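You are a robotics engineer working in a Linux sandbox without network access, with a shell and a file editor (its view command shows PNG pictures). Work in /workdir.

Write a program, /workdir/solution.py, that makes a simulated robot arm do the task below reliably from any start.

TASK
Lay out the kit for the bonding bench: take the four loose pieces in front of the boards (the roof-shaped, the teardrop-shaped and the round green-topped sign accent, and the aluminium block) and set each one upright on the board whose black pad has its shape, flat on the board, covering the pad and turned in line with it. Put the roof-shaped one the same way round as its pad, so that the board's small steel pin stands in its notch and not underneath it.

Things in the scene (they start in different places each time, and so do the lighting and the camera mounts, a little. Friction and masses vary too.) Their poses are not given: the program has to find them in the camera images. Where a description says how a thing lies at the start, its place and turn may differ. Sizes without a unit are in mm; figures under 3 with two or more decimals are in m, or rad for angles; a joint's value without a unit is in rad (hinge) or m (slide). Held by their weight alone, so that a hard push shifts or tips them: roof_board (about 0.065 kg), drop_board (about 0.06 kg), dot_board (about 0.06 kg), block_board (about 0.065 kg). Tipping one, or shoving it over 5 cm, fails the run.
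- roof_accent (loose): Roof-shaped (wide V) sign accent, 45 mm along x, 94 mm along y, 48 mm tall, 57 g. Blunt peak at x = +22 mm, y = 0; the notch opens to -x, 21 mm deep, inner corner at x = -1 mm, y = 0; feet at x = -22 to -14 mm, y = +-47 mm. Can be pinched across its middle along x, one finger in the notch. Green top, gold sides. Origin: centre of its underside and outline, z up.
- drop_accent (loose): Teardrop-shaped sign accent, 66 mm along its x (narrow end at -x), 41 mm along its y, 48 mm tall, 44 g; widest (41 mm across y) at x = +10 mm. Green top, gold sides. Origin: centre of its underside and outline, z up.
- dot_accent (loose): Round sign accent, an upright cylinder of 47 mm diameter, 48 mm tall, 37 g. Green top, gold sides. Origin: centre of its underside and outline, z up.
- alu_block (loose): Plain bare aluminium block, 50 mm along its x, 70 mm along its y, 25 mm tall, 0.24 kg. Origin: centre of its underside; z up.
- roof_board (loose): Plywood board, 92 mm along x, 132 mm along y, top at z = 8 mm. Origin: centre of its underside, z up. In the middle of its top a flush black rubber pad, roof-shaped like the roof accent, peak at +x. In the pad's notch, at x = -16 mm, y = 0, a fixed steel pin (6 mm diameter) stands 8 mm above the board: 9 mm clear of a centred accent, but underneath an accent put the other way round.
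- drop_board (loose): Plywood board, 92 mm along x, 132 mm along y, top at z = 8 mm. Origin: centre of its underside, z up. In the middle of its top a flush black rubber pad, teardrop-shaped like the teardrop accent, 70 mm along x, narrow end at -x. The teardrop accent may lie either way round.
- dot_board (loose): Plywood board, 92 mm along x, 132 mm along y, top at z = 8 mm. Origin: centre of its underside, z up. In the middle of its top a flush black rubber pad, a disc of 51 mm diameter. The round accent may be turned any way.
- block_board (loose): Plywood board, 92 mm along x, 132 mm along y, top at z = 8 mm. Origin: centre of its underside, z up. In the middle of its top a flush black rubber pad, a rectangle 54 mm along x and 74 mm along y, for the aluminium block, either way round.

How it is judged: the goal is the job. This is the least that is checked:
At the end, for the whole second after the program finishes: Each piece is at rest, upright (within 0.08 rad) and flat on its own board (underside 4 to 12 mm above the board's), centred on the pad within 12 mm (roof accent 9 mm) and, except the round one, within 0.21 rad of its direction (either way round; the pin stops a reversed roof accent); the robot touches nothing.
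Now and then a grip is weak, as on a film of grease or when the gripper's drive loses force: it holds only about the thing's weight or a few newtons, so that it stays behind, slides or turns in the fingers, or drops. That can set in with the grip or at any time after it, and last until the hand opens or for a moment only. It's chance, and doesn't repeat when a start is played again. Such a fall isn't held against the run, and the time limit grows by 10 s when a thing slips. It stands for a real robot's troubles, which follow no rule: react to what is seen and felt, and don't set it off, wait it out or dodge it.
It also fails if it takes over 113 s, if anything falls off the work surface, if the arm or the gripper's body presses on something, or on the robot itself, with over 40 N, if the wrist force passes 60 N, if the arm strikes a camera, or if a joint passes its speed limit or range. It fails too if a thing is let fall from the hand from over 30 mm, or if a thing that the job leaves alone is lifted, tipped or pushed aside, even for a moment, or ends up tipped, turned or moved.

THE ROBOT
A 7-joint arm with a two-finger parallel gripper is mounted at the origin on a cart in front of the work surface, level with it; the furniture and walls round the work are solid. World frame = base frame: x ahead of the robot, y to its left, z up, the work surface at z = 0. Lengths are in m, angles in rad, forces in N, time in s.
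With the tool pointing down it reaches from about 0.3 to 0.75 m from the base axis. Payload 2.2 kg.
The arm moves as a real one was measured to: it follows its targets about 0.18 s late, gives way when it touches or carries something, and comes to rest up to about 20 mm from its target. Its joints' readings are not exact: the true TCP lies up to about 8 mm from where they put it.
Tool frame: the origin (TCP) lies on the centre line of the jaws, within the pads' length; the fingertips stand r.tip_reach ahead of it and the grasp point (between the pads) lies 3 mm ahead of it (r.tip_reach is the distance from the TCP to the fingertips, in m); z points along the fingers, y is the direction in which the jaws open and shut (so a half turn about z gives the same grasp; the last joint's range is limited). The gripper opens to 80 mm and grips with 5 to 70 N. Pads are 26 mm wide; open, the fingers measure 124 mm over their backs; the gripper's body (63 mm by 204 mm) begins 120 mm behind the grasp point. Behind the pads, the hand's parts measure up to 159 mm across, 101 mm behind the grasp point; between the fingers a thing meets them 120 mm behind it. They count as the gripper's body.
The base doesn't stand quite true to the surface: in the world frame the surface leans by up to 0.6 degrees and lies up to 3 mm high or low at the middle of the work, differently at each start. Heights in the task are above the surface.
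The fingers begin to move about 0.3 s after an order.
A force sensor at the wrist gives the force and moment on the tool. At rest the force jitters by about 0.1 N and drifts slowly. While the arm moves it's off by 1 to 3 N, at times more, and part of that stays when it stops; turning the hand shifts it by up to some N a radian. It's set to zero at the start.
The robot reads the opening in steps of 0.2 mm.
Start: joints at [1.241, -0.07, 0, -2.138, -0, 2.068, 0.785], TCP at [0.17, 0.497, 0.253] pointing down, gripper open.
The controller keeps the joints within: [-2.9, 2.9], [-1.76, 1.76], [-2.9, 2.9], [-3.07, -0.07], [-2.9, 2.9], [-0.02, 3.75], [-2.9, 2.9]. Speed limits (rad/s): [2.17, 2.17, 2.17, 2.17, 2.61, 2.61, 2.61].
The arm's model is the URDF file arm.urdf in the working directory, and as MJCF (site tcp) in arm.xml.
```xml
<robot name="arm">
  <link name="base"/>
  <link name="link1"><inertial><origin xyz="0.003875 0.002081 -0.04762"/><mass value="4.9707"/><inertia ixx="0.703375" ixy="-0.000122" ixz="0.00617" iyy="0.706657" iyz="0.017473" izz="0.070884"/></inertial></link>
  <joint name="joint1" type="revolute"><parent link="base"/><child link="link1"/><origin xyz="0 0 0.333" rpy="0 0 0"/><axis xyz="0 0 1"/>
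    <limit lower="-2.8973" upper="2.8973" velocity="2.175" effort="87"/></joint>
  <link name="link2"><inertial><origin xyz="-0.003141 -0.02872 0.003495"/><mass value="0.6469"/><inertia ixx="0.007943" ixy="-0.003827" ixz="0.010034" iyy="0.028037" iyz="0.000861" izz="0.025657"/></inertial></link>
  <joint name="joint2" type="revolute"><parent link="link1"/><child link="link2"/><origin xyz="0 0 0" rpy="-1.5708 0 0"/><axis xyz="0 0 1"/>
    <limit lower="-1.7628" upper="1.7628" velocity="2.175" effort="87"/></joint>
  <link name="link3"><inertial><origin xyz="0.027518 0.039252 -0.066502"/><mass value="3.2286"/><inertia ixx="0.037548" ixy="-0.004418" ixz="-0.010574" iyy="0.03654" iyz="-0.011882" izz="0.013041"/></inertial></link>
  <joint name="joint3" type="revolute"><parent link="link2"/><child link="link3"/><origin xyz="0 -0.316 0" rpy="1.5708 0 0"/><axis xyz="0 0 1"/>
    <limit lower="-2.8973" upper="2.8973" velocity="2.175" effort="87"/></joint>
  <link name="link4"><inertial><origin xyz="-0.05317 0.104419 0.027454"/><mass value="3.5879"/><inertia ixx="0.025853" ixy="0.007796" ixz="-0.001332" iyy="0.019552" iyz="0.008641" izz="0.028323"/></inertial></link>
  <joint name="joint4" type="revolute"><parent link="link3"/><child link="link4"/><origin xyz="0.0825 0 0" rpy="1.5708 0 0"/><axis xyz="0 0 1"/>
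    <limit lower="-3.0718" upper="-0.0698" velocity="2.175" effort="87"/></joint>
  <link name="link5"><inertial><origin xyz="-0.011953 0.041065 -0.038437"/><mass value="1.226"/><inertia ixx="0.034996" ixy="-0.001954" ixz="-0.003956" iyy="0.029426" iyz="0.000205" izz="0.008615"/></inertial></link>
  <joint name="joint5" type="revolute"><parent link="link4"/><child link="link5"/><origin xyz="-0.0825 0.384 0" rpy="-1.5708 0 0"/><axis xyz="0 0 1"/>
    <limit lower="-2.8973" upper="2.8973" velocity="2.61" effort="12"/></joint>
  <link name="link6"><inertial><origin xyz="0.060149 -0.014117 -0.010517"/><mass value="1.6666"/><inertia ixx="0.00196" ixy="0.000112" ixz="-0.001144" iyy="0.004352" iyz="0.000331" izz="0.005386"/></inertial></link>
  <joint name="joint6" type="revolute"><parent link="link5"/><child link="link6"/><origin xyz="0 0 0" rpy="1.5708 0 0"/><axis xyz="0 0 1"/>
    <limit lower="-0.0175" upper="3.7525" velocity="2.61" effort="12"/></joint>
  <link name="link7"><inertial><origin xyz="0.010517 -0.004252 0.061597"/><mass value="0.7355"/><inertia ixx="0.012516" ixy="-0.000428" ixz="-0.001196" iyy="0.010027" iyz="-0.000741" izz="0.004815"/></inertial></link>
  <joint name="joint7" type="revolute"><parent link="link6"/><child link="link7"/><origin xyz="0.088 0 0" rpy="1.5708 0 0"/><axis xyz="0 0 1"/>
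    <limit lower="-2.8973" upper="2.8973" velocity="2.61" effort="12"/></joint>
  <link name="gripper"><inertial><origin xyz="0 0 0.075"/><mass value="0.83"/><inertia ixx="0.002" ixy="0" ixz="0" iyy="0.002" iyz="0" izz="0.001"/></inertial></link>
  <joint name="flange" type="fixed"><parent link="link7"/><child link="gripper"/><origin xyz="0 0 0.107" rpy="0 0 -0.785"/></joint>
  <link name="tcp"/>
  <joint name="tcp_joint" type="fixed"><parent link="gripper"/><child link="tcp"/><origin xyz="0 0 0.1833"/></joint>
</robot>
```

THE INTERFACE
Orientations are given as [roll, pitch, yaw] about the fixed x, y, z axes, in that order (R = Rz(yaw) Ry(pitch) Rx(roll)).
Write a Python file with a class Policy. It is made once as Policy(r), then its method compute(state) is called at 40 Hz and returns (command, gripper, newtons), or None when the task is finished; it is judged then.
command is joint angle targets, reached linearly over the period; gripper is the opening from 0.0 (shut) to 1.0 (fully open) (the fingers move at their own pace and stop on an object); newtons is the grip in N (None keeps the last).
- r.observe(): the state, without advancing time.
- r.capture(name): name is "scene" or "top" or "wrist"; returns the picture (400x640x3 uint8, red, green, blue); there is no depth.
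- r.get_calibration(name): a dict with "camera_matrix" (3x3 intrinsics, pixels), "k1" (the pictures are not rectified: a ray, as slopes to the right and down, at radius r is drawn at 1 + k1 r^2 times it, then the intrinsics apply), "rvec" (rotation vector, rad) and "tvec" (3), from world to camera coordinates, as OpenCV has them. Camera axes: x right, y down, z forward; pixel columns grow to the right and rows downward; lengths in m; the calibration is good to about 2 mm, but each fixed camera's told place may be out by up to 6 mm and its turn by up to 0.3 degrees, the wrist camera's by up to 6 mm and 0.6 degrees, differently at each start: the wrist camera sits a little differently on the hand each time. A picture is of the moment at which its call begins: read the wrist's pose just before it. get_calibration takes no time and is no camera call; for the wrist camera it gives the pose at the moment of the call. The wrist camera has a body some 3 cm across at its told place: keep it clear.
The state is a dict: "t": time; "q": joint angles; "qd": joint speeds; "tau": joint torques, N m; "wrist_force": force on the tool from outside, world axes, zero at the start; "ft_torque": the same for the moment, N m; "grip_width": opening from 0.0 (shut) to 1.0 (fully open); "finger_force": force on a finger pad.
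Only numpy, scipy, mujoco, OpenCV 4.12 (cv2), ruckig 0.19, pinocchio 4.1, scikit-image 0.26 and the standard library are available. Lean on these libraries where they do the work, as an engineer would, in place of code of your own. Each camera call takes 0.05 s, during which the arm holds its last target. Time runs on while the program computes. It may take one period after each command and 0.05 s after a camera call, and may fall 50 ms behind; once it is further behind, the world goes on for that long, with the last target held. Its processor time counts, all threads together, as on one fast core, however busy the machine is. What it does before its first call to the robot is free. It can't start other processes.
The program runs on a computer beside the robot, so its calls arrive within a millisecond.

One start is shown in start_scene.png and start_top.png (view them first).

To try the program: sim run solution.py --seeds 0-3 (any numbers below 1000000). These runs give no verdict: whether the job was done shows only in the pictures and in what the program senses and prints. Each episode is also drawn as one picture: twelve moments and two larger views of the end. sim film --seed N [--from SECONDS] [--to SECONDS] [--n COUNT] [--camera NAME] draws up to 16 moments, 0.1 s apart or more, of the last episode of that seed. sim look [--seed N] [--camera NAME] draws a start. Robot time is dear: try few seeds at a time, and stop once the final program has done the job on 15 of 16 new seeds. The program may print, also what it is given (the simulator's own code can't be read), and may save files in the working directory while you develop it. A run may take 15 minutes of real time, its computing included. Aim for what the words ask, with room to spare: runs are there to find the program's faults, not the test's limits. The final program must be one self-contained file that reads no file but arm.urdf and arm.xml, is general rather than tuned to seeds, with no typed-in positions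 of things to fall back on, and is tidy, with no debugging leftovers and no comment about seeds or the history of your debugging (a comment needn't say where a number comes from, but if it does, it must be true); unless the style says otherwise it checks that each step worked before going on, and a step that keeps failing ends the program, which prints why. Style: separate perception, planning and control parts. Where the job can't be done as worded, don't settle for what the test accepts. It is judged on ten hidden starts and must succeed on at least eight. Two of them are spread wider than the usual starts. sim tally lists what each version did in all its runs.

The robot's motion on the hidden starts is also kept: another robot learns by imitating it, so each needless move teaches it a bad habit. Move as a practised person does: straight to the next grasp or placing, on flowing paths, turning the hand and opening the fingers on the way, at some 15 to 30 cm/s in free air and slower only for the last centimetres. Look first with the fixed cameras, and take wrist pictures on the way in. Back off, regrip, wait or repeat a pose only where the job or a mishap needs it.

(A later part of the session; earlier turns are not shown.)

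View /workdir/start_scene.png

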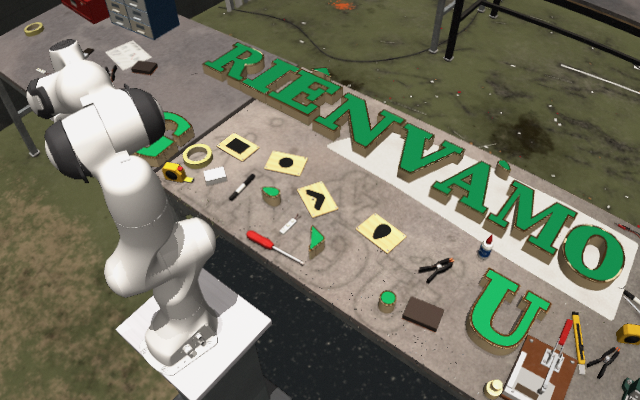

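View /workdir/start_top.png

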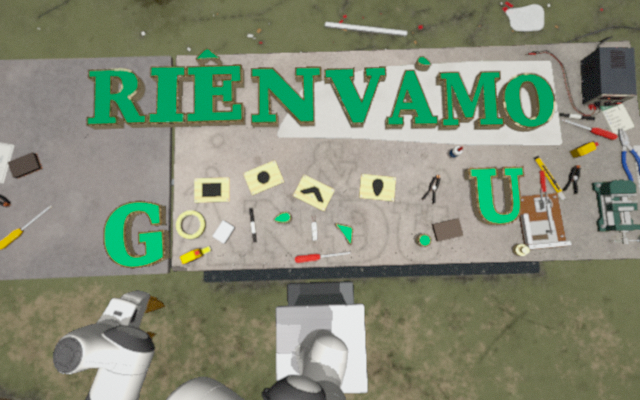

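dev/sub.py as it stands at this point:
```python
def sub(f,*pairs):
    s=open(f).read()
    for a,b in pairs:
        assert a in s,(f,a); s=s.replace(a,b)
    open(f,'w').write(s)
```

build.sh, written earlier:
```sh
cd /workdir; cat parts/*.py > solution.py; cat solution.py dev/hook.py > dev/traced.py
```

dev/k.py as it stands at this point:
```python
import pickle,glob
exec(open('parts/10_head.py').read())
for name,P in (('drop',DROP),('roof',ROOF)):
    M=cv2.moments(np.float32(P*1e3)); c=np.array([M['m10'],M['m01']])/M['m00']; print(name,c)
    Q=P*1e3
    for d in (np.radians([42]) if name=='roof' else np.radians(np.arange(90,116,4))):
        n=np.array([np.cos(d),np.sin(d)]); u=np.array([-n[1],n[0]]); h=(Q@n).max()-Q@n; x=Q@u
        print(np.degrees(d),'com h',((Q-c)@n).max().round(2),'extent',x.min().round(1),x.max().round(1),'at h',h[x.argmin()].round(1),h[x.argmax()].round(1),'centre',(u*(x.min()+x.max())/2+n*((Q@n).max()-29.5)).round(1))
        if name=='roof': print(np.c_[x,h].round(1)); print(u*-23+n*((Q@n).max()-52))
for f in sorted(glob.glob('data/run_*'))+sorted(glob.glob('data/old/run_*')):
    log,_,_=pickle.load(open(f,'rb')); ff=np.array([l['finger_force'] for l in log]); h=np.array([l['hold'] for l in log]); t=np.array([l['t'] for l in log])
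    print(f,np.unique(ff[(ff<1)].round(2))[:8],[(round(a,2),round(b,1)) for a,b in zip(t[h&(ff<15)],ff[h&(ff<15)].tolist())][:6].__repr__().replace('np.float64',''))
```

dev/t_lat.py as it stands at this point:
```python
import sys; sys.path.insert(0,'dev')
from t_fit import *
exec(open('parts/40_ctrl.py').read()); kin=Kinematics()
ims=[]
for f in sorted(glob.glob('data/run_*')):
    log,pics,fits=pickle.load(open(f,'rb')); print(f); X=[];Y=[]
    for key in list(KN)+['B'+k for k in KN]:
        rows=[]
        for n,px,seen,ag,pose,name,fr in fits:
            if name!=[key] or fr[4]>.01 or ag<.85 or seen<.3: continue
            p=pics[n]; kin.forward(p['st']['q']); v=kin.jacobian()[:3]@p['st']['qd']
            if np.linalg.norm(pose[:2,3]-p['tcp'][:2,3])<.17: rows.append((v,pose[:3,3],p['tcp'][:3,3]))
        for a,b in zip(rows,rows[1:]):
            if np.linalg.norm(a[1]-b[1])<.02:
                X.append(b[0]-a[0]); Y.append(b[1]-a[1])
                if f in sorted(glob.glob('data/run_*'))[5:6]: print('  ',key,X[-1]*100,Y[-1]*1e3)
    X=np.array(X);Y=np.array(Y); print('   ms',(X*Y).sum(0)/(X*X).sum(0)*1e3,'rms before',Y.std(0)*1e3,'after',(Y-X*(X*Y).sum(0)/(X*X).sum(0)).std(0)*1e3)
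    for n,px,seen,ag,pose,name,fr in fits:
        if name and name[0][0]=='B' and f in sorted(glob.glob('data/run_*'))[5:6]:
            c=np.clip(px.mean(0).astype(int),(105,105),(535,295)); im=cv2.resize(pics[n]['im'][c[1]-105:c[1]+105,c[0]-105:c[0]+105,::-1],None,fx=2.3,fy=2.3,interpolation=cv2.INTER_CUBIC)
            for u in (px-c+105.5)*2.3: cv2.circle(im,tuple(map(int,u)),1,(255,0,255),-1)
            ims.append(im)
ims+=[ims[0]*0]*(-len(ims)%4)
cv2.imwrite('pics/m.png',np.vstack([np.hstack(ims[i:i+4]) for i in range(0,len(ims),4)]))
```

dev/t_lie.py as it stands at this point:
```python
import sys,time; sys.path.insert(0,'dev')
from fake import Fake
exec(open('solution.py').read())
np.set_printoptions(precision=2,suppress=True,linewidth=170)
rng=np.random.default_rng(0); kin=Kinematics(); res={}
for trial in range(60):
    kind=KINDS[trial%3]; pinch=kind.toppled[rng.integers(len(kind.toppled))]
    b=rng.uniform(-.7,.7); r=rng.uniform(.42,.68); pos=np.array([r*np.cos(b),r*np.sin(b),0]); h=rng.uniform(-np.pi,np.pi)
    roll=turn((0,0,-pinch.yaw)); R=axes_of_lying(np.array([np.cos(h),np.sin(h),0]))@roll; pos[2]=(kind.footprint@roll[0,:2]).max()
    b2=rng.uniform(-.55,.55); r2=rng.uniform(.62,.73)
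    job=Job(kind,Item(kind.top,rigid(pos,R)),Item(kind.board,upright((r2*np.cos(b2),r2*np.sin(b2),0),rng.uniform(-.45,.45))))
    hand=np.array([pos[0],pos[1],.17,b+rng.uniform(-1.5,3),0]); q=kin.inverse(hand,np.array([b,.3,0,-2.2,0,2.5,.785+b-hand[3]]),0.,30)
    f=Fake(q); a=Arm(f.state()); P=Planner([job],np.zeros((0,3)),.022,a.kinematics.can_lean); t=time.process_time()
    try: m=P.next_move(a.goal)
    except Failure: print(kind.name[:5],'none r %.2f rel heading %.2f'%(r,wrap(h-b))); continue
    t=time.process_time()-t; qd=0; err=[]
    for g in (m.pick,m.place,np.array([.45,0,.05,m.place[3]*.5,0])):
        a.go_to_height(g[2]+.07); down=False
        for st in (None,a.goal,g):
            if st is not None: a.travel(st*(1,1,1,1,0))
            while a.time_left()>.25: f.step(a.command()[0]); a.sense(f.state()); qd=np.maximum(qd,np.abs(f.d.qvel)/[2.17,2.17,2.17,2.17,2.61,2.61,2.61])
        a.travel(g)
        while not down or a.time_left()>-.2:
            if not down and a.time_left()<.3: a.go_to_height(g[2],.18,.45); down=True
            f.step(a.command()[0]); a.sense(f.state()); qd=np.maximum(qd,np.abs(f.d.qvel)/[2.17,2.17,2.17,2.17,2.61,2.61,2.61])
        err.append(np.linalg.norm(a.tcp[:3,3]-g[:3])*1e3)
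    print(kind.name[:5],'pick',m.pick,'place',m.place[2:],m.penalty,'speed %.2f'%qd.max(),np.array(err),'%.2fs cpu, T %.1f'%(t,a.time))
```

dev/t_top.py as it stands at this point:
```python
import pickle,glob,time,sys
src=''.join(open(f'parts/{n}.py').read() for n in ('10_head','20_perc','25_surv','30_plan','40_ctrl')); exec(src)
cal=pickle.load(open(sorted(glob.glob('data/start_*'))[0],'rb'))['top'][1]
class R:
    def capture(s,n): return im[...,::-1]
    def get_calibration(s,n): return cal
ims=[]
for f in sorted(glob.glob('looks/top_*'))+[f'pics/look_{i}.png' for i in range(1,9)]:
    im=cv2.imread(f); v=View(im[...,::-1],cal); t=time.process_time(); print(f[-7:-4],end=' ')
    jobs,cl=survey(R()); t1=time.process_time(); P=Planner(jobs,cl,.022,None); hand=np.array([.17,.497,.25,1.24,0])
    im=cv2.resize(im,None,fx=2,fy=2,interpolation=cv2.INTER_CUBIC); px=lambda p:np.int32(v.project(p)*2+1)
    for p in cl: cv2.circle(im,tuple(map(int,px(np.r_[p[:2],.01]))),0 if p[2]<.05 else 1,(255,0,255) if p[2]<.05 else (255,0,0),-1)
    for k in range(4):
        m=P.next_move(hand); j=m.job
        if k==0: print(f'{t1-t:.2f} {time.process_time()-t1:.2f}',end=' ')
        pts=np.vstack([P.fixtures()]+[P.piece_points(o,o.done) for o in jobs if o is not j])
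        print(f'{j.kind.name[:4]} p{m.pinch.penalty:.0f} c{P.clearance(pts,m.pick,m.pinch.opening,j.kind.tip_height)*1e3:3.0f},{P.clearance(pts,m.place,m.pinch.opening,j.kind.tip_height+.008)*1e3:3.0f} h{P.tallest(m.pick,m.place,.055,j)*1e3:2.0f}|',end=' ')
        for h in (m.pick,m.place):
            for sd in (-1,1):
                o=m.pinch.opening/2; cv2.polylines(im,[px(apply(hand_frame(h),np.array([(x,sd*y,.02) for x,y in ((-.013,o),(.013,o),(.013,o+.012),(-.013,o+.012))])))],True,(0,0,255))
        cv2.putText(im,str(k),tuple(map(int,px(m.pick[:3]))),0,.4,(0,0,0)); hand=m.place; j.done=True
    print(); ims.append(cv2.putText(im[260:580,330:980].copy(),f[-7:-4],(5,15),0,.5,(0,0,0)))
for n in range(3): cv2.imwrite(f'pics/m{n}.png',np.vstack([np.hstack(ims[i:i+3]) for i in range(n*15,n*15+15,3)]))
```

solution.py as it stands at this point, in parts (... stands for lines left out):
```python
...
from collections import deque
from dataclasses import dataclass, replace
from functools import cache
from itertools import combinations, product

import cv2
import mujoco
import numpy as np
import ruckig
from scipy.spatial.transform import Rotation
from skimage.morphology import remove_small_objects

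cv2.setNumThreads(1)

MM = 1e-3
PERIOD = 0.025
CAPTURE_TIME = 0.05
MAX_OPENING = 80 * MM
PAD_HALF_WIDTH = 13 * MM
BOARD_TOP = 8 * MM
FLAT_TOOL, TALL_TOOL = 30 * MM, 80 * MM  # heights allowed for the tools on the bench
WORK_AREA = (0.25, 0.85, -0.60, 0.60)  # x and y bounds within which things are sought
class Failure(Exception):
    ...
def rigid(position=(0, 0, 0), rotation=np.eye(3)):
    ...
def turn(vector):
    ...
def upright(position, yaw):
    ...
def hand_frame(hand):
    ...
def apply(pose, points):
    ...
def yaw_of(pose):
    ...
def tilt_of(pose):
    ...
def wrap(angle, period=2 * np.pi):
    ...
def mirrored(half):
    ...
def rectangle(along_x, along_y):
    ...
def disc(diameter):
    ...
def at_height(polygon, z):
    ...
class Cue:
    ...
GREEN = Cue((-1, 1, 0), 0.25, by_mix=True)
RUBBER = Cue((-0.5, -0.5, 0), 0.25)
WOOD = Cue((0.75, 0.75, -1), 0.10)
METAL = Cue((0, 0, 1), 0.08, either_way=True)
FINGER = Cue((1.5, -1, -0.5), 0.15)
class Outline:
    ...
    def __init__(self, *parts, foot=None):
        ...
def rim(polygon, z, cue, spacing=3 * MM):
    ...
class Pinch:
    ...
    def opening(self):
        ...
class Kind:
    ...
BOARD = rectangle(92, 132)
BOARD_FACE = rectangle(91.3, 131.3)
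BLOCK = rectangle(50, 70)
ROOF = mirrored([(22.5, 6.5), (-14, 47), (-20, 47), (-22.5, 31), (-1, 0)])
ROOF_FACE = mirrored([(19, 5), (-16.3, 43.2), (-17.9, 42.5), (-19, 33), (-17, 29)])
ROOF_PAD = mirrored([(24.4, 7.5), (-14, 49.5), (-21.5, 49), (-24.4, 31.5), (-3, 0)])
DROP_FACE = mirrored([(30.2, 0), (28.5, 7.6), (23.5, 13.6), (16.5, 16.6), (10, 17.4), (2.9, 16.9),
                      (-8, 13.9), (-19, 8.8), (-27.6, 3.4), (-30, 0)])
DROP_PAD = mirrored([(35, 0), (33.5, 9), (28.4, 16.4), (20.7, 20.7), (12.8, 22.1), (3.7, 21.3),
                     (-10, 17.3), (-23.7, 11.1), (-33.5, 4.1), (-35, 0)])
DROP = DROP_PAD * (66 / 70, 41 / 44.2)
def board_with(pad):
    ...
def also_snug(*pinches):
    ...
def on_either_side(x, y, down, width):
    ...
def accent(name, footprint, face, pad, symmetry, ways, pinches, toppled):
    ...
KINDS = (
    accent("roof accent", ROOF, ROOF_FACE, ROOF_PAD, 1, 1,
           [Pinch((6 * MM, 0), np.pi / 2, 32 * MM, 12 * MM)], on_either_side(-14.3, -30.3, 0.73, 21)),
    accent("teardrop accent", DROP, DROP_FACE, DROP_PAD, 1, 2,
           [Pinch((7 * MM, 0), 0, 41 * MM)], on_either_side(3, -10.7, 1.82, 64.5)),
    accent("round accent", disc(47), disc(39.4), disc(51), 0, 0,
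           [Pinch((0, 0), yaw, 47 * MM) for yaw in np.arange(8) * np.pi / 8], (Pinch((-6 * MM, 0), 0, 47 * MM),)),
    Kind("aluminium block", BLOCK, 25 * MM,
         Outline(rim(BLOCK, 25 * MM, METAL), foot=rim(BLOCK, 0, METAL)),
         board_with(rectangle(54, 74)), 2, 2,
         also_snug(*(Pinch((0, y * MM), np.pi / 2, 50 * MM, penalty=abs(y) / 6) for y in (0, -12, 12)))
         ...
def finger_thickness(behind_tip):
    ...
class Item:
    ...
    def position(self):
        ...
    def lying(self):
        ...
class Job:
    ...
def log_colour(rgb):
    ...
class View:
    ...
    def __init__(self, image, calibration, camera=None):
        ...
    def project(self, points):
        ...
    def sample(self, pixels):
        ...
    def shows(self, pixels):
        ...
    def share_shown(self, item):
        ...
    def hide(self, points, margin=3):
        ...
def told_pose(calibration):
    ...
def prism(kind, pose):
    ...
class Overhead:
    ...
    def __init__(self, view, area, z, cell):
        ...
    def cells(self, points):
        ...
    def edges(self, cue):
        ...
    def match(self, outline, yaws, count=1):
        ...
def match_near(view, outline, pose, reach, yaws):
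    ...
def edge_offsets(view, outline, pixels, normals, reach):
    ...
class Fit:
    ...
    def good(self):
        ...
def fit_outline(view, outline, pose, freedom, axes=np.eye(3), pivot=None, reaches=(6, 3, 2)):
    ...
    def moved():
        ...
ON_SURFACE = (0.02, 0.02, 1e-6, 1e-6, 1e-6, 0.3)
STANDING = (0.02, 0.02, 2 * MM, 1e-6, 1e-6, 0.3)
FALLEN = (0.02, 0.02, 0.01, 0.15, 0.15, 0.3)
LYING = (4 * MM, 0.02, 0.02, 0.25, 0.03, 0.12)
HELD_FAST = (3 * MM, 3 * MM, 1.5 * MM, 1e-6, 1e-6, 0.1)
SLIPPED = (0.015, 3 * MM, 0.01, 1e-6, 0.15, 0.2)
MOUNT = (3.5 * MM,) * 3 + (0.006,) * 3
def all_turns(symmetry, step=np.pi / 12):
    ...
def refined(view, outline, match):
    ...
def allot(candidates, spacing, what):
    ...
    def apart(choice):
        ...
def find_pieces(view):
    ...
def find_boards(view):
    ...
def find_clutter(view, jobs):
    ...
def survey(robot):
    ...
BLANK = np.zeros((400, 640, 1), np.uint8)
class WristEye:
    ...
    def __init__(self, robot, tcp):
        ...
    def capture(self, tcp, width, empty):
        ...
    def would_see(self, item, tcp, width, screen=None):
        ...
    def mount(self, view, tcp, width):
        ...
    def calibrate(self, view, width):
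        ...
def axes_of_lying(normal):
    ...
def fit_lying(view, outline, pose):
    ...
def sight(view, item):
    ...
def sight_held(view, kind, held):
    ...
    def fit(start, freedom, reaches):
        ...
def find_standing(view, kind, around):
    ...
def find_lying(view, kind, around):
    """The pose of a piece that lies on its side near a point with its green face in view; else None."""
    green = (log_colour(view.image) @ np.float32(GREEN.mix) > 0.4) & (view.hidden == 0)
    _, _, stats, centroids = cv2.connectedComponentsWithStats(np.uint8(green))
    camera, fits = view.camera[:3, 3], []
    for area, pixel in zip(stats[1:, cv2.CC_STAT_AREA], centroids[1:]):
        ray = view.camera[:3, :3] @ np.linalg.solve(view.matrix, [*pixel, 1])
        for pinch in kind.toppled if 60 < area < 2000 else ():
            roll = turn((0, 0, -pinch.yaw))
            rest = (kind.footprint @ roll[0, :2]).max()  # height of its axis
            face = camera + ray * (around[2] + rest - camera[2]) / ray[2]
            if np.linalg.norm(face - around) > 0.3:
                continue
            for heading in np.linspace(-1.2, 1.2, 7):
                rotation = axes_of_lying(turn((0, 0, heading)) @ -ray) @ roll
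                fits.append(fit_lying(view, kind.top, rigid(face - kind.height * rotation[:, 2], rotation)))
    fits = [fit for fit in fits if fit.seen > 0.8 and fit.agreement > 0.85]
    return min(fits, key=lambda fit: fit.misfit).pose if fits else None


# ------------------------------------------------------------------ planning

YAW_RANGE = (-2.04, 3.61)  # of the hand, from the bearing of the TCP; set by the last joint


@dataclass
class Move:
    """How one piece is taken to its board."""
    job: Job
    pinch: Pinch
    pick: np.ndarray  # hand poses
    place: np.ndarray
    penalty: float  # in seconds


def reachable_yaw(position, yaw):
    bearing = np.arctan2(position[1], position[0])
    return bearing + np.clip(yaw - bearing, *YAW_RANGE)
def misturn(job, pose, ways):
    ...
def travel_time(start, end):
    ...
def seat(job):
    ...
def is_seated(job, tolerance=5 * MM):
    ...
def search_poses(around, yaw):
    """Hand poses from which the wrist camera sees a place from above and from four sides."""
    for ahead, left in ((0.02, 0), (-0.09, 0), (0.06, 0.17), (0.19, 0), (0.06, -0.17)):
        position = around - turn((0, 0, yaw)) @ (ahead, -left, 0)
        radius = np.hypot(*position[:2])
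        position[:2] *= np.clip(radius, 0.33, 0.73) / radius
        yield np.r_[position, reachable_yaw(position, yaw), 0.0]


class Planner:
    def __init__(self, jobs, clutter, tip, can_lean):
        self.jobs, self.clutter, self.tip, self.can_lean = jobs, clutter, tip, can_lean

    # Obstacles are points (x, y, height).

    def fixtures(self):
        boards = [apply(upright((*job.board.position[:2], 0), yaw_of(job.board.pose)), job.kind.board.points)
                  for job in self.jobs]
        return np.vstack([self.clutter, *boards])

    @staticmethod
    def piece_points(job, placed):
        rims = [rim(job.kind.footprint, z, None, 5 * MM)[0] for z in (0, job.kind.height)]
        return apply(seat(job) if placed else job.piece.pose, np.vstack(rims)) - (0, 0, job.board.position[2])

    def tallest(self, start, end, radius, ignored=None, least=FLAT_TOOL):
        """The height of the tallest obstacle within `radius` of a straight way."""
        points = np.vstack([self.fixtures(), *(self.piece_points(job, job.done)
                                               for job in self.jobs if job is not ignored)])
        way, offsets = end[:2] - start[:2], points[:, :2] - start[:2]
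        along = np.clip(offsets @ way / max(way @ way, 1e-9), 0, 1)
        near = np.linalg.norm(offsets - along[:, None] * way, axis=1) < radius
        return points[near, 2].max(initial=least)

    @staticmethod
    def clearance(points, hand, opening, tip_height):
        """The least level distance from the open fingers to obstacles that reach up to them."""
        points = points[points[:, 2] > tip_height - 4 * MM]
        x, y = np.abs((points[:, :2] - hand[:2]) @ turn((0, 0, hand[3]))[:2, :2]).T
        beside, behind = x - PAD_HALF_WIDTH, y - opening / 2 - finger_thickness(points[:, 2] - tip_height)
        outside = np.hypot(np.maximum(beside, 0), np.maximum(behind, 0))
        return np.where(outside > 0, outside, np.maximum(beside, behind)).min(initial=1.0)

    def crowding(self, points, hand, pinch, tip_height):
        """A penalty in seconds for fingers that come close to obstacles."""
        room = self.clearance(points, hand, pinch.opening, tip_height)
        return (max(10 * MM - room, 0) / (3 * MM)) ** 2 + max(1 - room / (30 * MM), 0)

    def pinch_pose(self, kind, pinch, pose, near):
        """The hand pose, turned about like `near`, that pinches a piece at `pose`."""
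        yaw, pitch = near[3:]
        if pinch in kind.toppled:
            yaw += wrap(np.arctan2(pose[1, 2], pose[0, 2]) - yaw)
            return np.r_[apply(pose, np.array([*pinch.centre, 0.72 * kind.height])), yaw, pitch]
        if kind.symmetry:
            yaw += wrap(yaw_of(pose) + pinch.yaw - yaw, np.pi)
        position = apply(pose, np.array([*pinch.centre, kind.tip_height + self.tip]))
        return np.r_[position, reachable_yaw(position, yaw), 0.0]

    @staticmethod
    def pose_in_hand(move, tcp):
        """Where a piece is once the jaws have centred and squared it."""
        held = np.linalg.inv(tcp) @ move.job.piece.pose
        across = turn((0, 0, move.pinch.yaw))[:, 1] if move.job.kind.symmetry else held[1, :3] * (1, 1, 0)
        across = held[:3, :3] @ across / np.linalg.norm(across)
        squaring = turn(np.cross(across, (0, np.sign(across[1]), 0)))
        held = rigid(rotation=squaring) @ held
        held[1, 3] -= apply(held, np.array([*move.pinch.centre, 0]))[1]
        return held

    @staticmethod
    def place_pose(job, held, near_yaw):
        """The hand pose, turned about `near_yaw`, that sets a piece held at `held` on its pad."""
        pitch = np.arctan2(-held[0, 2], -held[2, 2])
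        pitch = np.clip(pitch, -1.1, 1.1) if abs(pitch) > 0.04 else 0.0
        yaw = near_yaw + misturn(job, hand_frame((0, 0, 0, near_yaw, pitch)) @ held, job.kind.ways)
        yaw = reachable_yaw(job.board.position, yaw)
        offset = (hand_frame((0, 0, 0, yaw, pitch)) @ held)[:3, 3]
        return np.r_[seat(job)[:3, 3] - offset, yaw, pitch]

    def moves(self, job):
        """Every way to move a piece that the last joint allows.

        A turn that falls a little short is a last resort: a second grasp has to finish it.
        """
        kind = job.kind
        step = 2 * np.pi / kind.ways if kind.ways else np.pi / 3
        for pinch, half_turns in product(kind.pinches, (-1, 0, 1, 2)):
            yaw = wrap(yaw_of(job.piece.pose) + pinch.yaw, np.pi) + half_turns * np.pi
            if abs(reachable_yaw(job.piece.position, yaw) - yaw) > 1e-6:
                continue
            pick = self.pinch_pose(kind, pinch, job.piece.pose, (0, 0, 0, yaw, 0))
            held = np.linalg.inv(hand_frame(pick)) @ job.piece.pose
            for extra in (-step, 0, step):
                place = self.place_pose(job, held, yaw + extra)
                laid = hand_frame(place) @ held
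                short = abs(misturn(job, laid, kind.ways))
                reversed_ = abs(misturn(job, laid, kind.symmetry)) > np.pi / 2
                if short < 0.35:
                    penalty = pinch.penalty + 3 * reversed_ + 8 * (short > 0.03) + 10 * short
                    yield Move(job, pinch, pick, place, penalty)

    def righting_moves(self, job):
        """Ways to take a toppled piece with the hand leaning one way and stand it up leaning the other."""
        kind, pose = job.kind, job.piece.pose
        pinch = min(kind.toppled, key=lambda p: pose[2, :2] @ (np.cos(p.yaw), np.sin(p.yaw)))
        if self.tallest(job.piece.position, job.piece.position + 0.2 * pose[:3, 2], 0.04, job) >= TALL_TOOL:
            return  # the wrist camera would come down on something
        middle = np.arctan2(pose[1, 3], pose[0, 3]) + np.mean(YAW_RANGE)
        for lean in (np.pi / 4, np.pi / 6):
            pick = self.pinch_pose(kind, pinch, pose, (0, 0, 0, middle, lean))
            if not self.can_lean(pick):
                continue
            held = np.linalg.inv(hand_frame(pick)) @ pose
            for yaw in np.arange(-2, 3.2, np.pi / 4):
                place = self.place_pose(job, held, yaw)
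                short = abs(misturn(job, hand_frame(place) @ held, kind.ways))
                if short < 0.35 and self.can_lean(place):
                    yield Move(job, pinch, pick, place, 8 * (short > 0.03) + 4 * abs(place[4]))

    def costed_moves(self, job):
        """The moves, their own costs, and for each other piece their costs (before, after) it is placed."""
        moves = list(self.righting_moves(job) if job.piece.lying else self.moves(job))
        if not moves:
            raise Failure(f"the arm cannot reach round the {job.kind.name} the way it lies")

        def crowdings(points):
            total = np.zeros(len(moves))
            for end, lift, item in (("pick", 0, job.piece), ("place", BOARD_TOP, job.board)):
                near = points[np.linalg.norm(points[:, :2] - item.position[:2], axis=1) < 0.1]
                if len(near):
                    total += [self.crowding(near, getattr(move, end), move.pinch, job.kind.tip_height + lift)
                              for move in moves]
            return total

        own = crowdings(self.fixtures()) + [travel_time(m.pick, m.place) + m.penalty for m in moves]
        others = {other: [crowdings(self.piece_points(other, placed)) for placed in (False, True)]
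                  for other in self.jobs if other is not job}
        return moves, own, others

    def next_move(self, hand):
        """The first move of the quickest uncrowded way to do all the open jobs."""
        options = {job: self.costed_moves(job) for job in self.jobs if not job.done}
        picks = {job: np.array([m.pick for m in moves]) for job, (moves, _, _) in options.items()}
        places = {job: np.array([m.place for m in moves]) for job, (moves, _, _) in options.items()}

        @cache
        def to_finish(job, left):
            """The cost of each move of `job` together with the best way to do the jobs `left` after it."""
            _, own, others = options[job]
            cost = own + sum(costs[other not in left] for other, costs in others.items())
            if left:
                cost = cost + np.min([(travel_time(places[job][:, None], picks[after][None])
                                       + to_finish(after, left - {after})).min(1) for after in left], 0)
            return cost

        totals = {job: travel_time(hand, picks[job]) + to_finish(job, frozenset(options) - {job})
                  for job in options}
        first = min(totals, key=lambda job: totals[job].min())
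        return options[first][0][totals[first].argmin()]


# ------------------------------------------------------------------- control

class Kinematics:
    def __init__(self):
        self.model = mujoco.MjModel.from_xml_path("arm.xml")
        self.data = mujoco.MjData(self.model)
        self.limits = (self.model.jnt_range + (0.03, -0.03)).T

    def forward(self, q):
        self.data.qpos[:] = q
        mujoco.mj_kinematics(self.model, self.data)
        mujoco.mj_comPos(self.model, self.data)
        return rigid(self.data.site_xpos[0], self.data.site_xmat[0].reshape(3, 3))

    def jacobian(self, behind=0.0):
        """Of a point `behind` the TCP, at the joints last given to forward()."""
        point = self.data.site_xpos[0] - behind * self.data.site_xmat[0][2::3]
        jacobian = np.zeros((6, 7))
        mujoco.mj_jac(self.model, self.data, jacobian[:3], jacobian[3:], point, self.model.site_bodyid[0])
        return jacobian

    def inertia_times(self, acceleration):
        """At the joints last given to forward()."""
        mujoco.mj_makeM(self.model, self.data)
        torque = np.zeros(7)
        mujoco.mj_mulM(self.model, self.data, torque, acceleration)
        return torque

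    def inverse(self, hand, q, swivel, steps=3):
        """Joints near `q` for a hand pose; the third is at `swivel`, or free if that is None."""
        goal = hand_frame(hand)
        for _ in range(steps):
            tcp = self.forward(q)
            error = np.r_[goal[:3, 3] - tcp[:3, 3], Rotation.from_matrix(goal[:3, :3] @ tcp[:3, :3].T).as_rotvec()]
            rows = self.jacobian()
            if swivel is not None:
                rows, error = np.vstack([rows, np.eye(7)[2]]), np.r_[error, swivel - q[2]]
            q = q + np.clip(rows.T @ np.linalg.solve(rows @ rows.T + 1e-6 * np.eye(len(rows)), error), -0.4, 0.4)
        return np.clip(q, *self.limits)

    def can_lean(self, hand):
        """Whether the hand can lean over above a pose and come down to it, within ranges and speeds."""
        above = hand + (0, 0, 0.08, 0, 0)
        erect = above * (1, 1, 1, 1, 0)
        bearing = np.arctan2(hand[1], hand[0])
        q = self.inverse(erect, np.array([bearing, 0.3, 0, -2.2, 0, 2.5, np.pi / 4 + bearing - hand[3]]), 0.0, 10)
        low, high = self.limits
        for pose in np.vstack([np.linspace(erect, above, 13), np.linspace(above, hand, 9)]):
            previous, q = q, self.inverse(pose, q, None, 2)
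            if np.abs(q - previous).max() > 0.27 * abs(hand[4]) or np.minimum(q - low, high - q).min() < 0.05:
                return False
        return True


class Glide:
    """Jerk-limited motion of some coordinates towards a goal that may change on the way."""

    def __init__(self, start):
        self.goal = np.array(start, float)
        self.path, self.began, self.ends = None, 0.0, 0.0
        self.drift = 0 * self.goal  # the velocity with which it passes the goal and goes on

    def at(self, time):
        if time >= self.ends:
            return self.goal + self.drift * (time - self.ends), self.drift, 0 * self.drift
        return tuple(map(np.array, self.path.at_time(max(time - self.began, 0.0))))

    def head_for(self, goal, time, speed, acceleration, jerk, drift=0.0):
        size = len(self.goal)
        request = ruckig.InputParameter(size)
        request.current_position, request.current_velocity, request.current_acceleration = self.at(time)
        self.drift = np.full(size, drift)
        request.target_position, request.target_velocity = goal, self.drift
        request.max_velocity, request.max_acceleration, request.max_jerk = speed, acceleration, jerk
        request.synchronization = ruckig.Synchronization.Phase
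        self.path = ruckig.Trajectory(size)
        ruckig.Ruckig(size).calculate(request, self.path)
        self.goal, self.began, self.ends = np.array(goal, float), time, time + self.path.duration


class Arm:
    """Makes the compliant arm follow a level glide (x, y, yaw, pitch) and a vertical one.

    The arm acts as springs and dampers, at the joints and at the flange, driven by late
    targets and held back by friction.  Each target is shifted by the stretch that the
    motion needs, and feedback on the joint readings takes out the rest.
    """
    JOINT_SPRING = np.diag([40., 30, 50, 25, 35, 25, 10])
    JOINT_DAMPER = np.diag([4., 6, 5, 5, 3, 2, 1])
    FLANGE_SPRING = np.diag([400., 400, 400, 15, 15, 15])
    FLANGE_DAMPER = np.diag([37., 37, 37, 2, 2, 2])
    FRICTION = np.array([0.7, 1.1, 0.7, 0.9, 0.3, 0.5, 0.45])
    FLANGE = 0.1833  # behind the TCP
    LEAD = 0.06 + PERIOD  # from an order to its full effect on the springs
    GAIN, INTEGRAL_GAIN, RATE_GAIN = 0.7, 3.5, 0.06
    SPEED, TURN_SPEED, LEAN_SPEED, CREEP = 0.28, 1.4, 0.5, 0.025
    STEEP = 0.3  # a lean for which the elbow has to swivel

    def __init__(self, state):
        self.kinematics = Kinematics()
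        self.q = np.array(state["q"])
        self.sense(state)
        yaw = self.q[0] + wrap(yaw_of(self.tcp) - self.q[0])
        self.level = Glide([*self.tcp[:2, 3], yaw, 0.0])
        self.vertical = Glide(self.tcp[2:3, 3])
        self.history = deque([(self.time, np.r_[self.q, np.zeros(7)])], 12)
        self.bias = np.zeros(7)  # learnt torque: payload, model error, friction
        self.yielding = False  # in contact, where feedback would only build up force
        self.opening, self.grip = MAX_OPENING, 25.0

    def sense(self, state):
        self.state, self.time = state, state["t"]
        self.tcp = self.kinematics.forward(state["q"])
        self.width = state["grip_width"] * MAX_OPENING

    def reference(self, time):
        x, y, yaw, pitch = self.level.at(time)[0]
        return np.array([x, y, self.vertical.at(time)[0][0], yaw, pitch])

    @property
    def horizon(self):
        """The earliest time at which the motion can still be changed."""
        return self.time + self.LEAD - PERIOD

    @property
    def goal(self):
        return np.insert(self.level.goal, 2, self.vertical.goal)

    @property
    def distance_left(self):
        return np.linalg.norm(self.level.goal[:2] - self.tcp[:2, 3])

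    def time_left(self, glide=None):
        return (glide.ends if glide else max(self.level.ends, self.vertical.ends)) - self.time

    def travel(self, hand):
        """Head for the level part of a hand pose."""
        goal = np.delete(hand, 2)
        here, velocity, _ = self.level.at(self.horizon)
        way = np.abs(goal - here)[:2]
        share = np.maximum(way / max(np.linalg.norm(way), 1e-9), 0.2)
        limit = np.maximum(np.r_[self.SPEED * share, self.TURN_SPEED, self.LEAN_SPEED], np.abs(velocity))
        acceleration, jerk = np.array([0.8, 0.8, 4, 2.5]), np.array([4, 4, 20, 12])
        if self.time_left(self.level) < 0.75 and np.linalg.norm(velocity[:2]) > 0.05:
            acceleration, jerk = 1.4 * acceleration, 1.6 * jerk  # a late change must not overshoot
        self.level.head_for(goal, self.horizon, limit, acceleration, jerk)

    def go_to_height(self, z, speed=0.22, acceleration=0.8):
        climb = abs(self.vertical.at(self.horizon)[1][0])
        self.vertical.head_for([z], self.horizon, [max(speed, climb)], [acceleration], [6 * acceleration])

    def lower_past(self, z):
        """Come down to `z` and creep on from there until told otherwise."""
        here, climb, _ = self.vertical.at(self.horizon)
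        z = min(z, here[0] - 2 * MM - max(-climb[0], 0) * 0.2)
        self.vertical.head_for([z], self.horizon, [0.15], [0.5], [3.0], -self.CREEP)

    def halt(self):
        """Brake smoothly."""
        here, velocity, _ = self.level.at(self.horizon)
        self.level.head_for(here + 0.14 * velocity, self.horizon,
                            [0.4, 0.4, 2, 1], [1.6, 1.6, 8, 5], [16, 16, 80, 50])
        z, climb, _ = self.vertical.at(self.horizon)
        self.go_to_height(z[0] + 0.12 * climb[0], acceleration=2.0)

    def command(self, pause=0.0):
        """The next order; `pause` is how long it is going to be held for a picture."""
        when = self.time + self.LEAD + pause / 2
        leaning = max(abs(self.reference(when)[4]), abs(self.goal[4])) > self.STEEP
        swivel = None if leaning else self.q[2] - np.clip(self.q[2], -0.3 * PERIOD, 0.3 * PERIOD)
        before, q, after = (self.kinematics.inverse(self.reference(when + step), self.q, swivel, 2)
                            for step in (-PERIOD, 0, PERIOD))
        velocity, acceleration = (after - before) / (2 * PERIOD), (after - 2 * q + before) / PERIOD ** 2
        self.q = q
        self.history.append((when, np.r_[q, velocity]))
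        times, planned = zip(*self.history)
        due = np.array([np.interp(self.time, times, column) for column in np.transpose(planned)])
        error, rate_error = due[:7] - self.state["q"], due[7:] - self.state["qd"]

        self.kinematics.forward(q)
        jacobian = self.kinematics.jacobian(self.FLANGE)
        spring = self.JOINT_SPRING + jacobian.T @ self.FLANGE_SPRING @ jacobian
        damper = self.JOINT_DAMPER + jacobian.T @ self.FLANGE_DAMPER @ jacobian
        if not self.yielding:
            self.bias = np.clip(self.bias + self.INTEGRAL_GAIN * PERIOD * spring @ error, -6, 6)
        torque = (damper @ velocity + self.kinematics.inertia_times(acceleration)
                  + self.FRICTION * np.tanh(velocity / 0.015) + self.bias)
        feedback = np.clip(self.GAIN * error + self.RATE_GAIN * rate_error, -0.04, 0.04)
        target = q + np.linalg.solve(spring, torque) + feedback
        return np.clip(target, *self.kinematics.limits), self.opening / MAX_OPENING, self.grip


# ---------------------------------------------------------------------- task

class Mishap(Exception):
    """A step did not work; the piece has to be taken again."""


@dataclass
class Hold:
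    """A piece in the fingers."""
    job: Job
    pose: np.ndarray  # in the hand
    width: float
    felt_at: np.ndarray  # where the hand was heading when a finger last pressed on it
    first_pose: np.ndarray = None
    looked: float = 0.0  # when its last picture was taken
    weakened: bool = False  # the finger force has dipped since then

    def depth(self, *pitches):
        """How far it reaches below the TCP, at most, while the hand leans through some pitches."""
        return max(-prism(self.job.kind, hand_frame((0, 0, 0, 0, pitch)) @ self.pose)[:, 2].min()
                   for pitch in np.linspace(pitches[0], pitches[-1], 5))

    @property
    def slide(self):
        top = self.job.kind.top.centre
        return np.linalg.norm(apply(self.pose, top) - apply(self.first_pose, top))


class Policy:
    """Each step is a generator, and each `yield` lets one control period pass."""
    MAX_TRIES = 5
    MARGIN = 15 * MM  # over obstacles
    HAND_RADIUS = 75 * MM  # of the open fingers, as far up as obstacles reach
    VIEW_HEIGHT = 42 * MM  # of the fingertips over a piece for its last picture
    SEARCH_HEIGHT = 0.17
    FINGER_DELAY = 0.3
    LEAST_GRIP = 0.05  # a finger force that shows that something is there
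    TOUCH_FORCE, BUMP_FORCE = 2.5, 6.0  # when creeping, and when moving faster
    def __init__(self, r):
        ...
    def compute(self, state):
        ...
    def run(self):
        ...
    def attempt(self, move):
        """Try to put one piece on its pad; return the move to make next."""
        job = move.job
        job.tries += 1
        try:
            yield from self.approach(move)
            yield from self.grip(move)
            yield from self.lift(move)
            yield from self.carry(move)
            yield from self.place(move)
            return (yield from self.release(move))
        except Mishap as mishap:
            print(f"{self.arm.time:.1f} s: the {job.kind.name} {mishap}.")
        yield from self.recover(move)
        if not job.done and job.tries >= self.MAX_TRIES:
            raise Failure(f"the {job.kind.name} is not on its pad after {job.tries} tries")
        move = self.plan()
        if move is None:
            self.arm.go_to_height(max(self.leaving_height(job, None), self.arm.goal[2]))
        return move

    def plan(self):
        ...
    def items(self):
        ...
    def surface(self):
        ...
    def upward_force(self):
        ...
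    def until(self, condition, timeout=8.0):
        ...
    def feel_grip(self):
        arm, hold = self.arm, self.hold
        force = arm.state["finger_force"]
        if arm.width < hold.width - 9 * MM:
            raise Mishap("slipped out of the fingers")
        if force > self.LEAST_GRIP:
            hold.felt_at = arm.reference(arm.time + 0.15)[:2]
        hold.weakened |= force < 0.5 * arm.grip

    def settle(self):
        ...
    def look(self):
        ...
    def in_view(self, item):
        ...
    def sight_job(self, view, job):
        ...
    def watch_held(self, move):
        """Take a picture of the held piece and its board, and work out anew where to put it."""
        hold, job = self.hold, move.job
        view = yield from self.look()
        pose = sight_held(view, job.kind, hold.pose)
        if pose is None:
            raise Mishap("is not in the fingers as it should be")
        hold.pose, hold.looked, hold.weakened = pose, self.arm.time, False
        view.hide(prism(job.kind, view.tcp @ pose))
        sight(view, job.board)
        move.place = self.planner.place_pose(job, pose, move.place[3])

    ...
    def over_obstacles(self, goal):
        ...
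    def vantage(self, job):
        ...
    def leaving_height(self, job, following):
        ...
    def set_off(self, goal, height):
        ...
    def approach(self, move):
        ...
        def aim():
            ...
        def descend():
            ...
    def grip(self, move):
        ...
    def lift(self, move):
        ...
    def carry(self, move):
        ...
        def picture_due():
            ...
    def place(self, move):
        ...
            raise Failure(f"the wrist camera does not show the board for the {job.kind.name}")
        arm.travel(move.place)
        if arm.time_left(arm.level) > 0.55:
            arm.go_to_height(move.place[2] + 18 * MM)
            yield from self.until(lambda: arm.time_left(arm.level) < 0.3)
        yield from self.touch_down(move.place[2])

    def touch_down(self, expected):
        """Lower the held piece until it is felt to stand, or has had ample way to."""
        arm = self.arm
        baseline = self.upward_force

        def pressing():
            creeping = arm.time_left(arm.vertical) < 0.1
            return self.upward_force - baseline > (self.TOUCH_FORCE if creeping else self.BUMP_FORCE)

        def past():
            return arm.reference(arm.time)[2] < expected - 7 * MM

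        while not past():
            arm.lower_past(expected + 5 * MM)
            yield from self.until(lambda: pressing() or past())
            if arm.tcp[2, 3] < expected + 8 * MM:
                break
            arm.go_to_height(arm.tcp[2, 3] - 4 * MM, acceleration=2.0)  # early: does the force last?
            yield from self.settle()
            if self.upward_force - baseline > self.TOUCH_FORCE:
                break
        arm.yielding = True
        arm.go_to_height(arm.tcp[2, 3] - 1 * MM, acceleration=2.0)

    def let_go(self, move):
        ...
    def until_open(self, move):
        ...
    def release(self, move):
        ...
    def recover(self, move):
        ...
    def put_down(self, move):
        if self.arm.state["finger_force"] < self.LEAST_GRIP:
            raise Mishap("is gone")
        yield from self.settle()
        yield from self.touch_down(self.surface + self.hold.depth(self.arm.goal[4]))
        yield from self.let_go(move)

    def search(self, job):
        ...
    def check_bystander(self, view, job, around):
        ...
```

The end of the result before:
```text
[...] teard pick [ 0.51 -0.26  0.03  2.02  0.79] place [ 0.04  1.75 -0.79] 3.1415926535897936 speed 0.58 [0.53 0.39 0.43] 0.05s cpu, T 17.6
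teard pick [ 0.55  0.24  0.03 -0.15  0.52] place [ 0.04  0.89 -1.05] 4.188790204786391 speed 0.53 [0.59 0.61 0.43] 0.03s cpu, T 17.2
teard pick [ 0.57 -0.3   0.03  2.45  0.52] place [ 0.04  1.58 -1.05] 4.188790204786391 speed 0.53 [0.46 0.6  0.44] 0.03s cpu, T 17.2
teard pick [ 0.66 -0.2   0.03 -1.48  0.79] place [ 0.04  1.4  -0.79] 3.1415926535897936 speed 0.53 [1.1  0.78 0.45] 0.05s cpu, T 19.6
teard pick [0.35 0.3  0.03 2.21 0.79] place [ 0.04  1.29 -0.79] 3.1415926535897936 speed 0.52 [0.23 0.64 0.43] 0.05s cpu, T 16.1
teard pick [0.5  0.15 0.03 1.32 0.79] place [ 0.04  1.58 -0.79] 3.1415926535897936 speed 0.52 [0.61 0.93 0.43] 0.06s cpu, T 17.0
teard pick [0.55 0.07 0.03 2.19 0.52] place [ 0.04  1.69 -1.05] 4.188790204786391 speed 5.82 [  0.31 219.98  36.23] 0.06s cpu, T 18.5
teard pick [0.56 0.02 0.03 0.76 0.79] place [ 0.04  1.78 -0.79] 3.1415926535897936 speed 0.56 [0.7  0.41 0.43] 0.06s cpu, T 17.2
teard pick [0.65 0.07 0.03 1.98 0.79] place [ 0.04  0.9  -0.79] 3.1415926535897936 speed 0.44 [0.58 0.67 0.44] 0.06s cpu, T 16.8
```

```bash
cd /workdir; python3 - <<'E'
import sys; sys.path.insert(0,'dev'); from sub import sub
s=open('parts/30_plan.py').read()
a=s.index('    def righting_moves('); b=s.index('    def costed_moves')
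s=s[:a]+'''    def clear_spot(self, job):
        """The nearest bare place on the bench, at a comfortable reach, for standing a piece up."""
        here = job.piece.position[:2]
        spots = here + np.mgrid[-12:13, -12:13].reshape(2, -1).T * 0.02
        others = [self.piece_points(other, other.done) for other in self.jobs if other is not job]
        room, _ = KDTree(np.vstack([self.fixtures(), *others])[:, :2]).query(spots)
        radius = np.linalg.norm(spots, axis=1)
        awkward = (np.abs(radius - 0.5) > 0.08) | (spots[:, 0] < 0.38)
        return spots[np.argmin(np.linalg.norm(spots - here, axis=1) + 10 * np.maximum(0.075 - room, 0) + awkward)]

    def righting_moves(self, job):
        """Ways to take a toppled piece with the hand leaning one way and stand it up leaning the other."""
        kind, pose = job.kind, job.piece.pose
        if self.tallest(job.piece.position, job.piece.position + 0.2 * pose[:3, 2], 0.04, job) >= TALL_TOOL:
            return  # the hand would come down on something
        pinch = min(kind.toppled, key=lambda p: pose[2, :2] @ (np.cos(p.yaw), np.sin(p.yaw)))
        facing, spot = np.arctan2(pose[1, 2], pose[0, 2]), self.clear_spot(job)
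        middle = np.arctan2(pose[1, 3], pose[0, 3]) + np.mean(YAW_RANGE)
        for penalty, (way, lean) in enumerate(((0, np.pi / 4), (0, np.pi / 6), (np.pi, -np.pi / 4))):
            pick = self.pinch_pose(kind, pinch, pose, (0, 0, 0, middle + wrap(facing + way - middle), lean))
            if not self.can_lean(pick):
                continue
            for across in (-1.5, -0.9, 0.9, 1.5, 2.1):
                place = np.r_[spot, 0.72 * kind.height, np.arctan2(spot[1], spot[0]) + across,
                              lean - np.sign(lean) * np.pi / 2]
                if self.can_lean(place):
                    yield Move(job, pinch, pick, place, 3 * penalty)

'''+s[b:]
open('parts/30_plan.py','w').write(s)
sub('parts/30_plan.py',("pose[0, 2]) - yaw)","pose[0, 2]) - yaw, np.pi)"),("-1.1, 1.1","-0.6, 0.6"),
('''"""How one piece is taken to its board."""''','''"""How one piece is taken to its board, or stood up if it has toppled."""'''),
("    penalty: float  # in seconds\n","    penalty: float  # in seconds\n\n    @property\n    def righting(self):\n        return self.pinch in self.job.kind.toppled\n"))
sub('parts/10_head.py',("from scipy.spatial.transform","from scipy.spatial import KDTree\nfrom scipy.spatial.transform"))
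sub('parts/40_ctrl.py',("        low, high = self.limits\n","        low, high = self.limits + ((0.05,), (-0.05,))\n        high[3] = -0.8  # the elbow stays bent\n"),
("np.minimum(q - low, high - q).min() < 0.05","(q < low).any() or (q > high).any()"))
sub('parts/50_task.py',('''            yield from self.carry(move)
''','''            if move.righting:
                yield from self.stand_up(move)
                return self.plan()
            yield from self.carry(move)
'''),
('''        move.place = self.planner.place_pose(job, pose, move.place[3])
''','''        if not move.righting:
            move.place = self.planner.place_pose(job, pose, move.place[3])
'''),
('''    def touch_down(self''','''    def stand_up(self, move):
        yield from self.set_off(move.place, self.over_obstacles(move.place))
        yield from self.put_down(move)
        yield from self.until_open(move)

    def touch_down(self'''),("MAX_TRIES = 5","MAX_TRIES = 6"),('raise Mishap("is gone")','raise Mishap("slipped out of the fingers")'))
s=open('dev/t_lie.py').read().replace("np.zeros((0,3))","np.array([[0,0,0.]])").replace("m.penalty,","m.penalty,").replace("range(60)","range(75)")
open('dev/t_lie.py','w').write(s)
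E
sh dev/build.sh; python3 dev/t_lie.py > /tmp/o; grep none /tmp/o; grep -c pick /tmp/o; grep pick /tmp/o | sed 's/.*speed/speed/' | sort | tail -5
cat > dev/t_find.py <<'E'
import sys,time,pickle,glob
exec(open('solution.py').read()); np.set_printoptions(precision=2,suppress=True)
def mk(p):
    e=WristEye.__new__(WristEye); e.tip=.022; e.told=np.linalg.inv(p['tcp'])@told_pose(p['cal']); e.finger_error=p['fe']
    return e.mount(View(p['im'],p['cal']),p['tcp'],p['st']['grip_width']*.08)
for f,k,t0,ar in (('1799224259294',1,16,(.49,.23,-.003)),('1799224254783',2,16,(.6,-.1,-.003)),('1799224242309',2,11,(.57,.15,-.003))):
    log,pics,_=pickle.load(open(f'data/run_{f}.pkl','rb'))
    for p in pics:
        if 'tcp' in p and p['st']['t']>t0:
            v=mk(p); t=time.process_time(); s=find_standing(v,KINDS[k],np.array(ar)); t1=time.process_time(); g=find_lying(v,KINDS[k],np.array(ar))
            print(f,round(p['st']['t'],1),s is not None,None if g is None else (g[:3,3]*1e3,g[:3,2]),f'{t1-t:.2f} {time.process_time()-t1:.2f}')
E
python3 dev/t_find.py
```

```text
roof  none r 0.43 rel heading -2.72
round none r 0.64 rel heading 0.71
teard none r 0.52 rel heading -2.56
roof  none r 0.51 rel heading -3.10
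round none r 0.51 rel heading 3.09
roof  none r 0.66 rel heading 0.92
round none r 0.56 rel heading -2.62
roof  none r 0.63 rel heading 0.67
teard none r 0.50 rel heading -3.01
roof  none r 0.57 rel heading -2.93
teard none r 0.57 rel heading -2.68
round none r 0.67 rel heading 0.17
teard none r 0.62 rel heading -2.69
round none r 0.61 rel heading 0.01
round none r 0.66 rel heading -0.79
roof  none r 0.63 rel heading 0.48
teard none r 0.66 rel heading -0.03
round none r 0.46 rel heading 3.12
57
speed 0.58 [0.47 0.25 0.8 ] 0.04s cpu, T 15.3
speed 0.58 [0.53 0.77 0.44] 0.04s cpu, T 15.5
speed 0.62 [0.3  0.61 0.47] 0.03s cpu, T 15.0
speed 0.65 [0.49 0.83 0.51] 0.04s cpu, T 14.9
speed 0.67 [0.46 0.75 0.47] 0.03s cpu, T 14.3
1799224259294 17.1 False None 0.11 0.00
1799224259294 18.5 False None 0.10 0.00
1799224259294 19.4 False None 0.10 0.07
1799224259294 20.5 False (array([492.81, 291.99,  16.22]), array([ 0.08, -1.  , -0.01])) 0.10 0.08
1799224259294 21.1 False (array([492.8 , 292.1 ,  15.86]), array([ 0.08, -1.  , -0.01])) 0.10 0.07
1799224259294 21.6 False (array([491.98, 292.51,  16.9 ]), array([ 0.08, -1.  , -0.01])) 0.10 0.07
1799224259294 22.6 False (array([493.25, 292.17,  16.42]), array([ 0.08, -1.  , -0.02])) 0.09 0.07
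1799224259294 23.2 False (array([493.53, 292.22,  16.15]), array([ 0.08, -1.  , -0.02])) 0.10 0.07
1799224259294 23.8 False None 0.10 0.07
1799224259294 24.8 False (array([493.46, 291.8 ,  16.28]), array([ 0.08, -1.  , -0.01])) 0.10 0.07
1799224259294 25.4 False None 0.10 0.07
1799224259294 26.0 False None 0.10 0.08
1799224259294 27.1 False None 0.10 0.08
1799224254783 17.1 False None 0.01 0.02
1799224254783 18.7 False None 0.01 0.00
1799224254783 20.8 False None 0.01 0.06
1799224242309 12.1 False None 0.02 0.04
1799224242309 13.5 False None 0.01 0.04
1799224242309 15.8 False None 0.01 0.02
```

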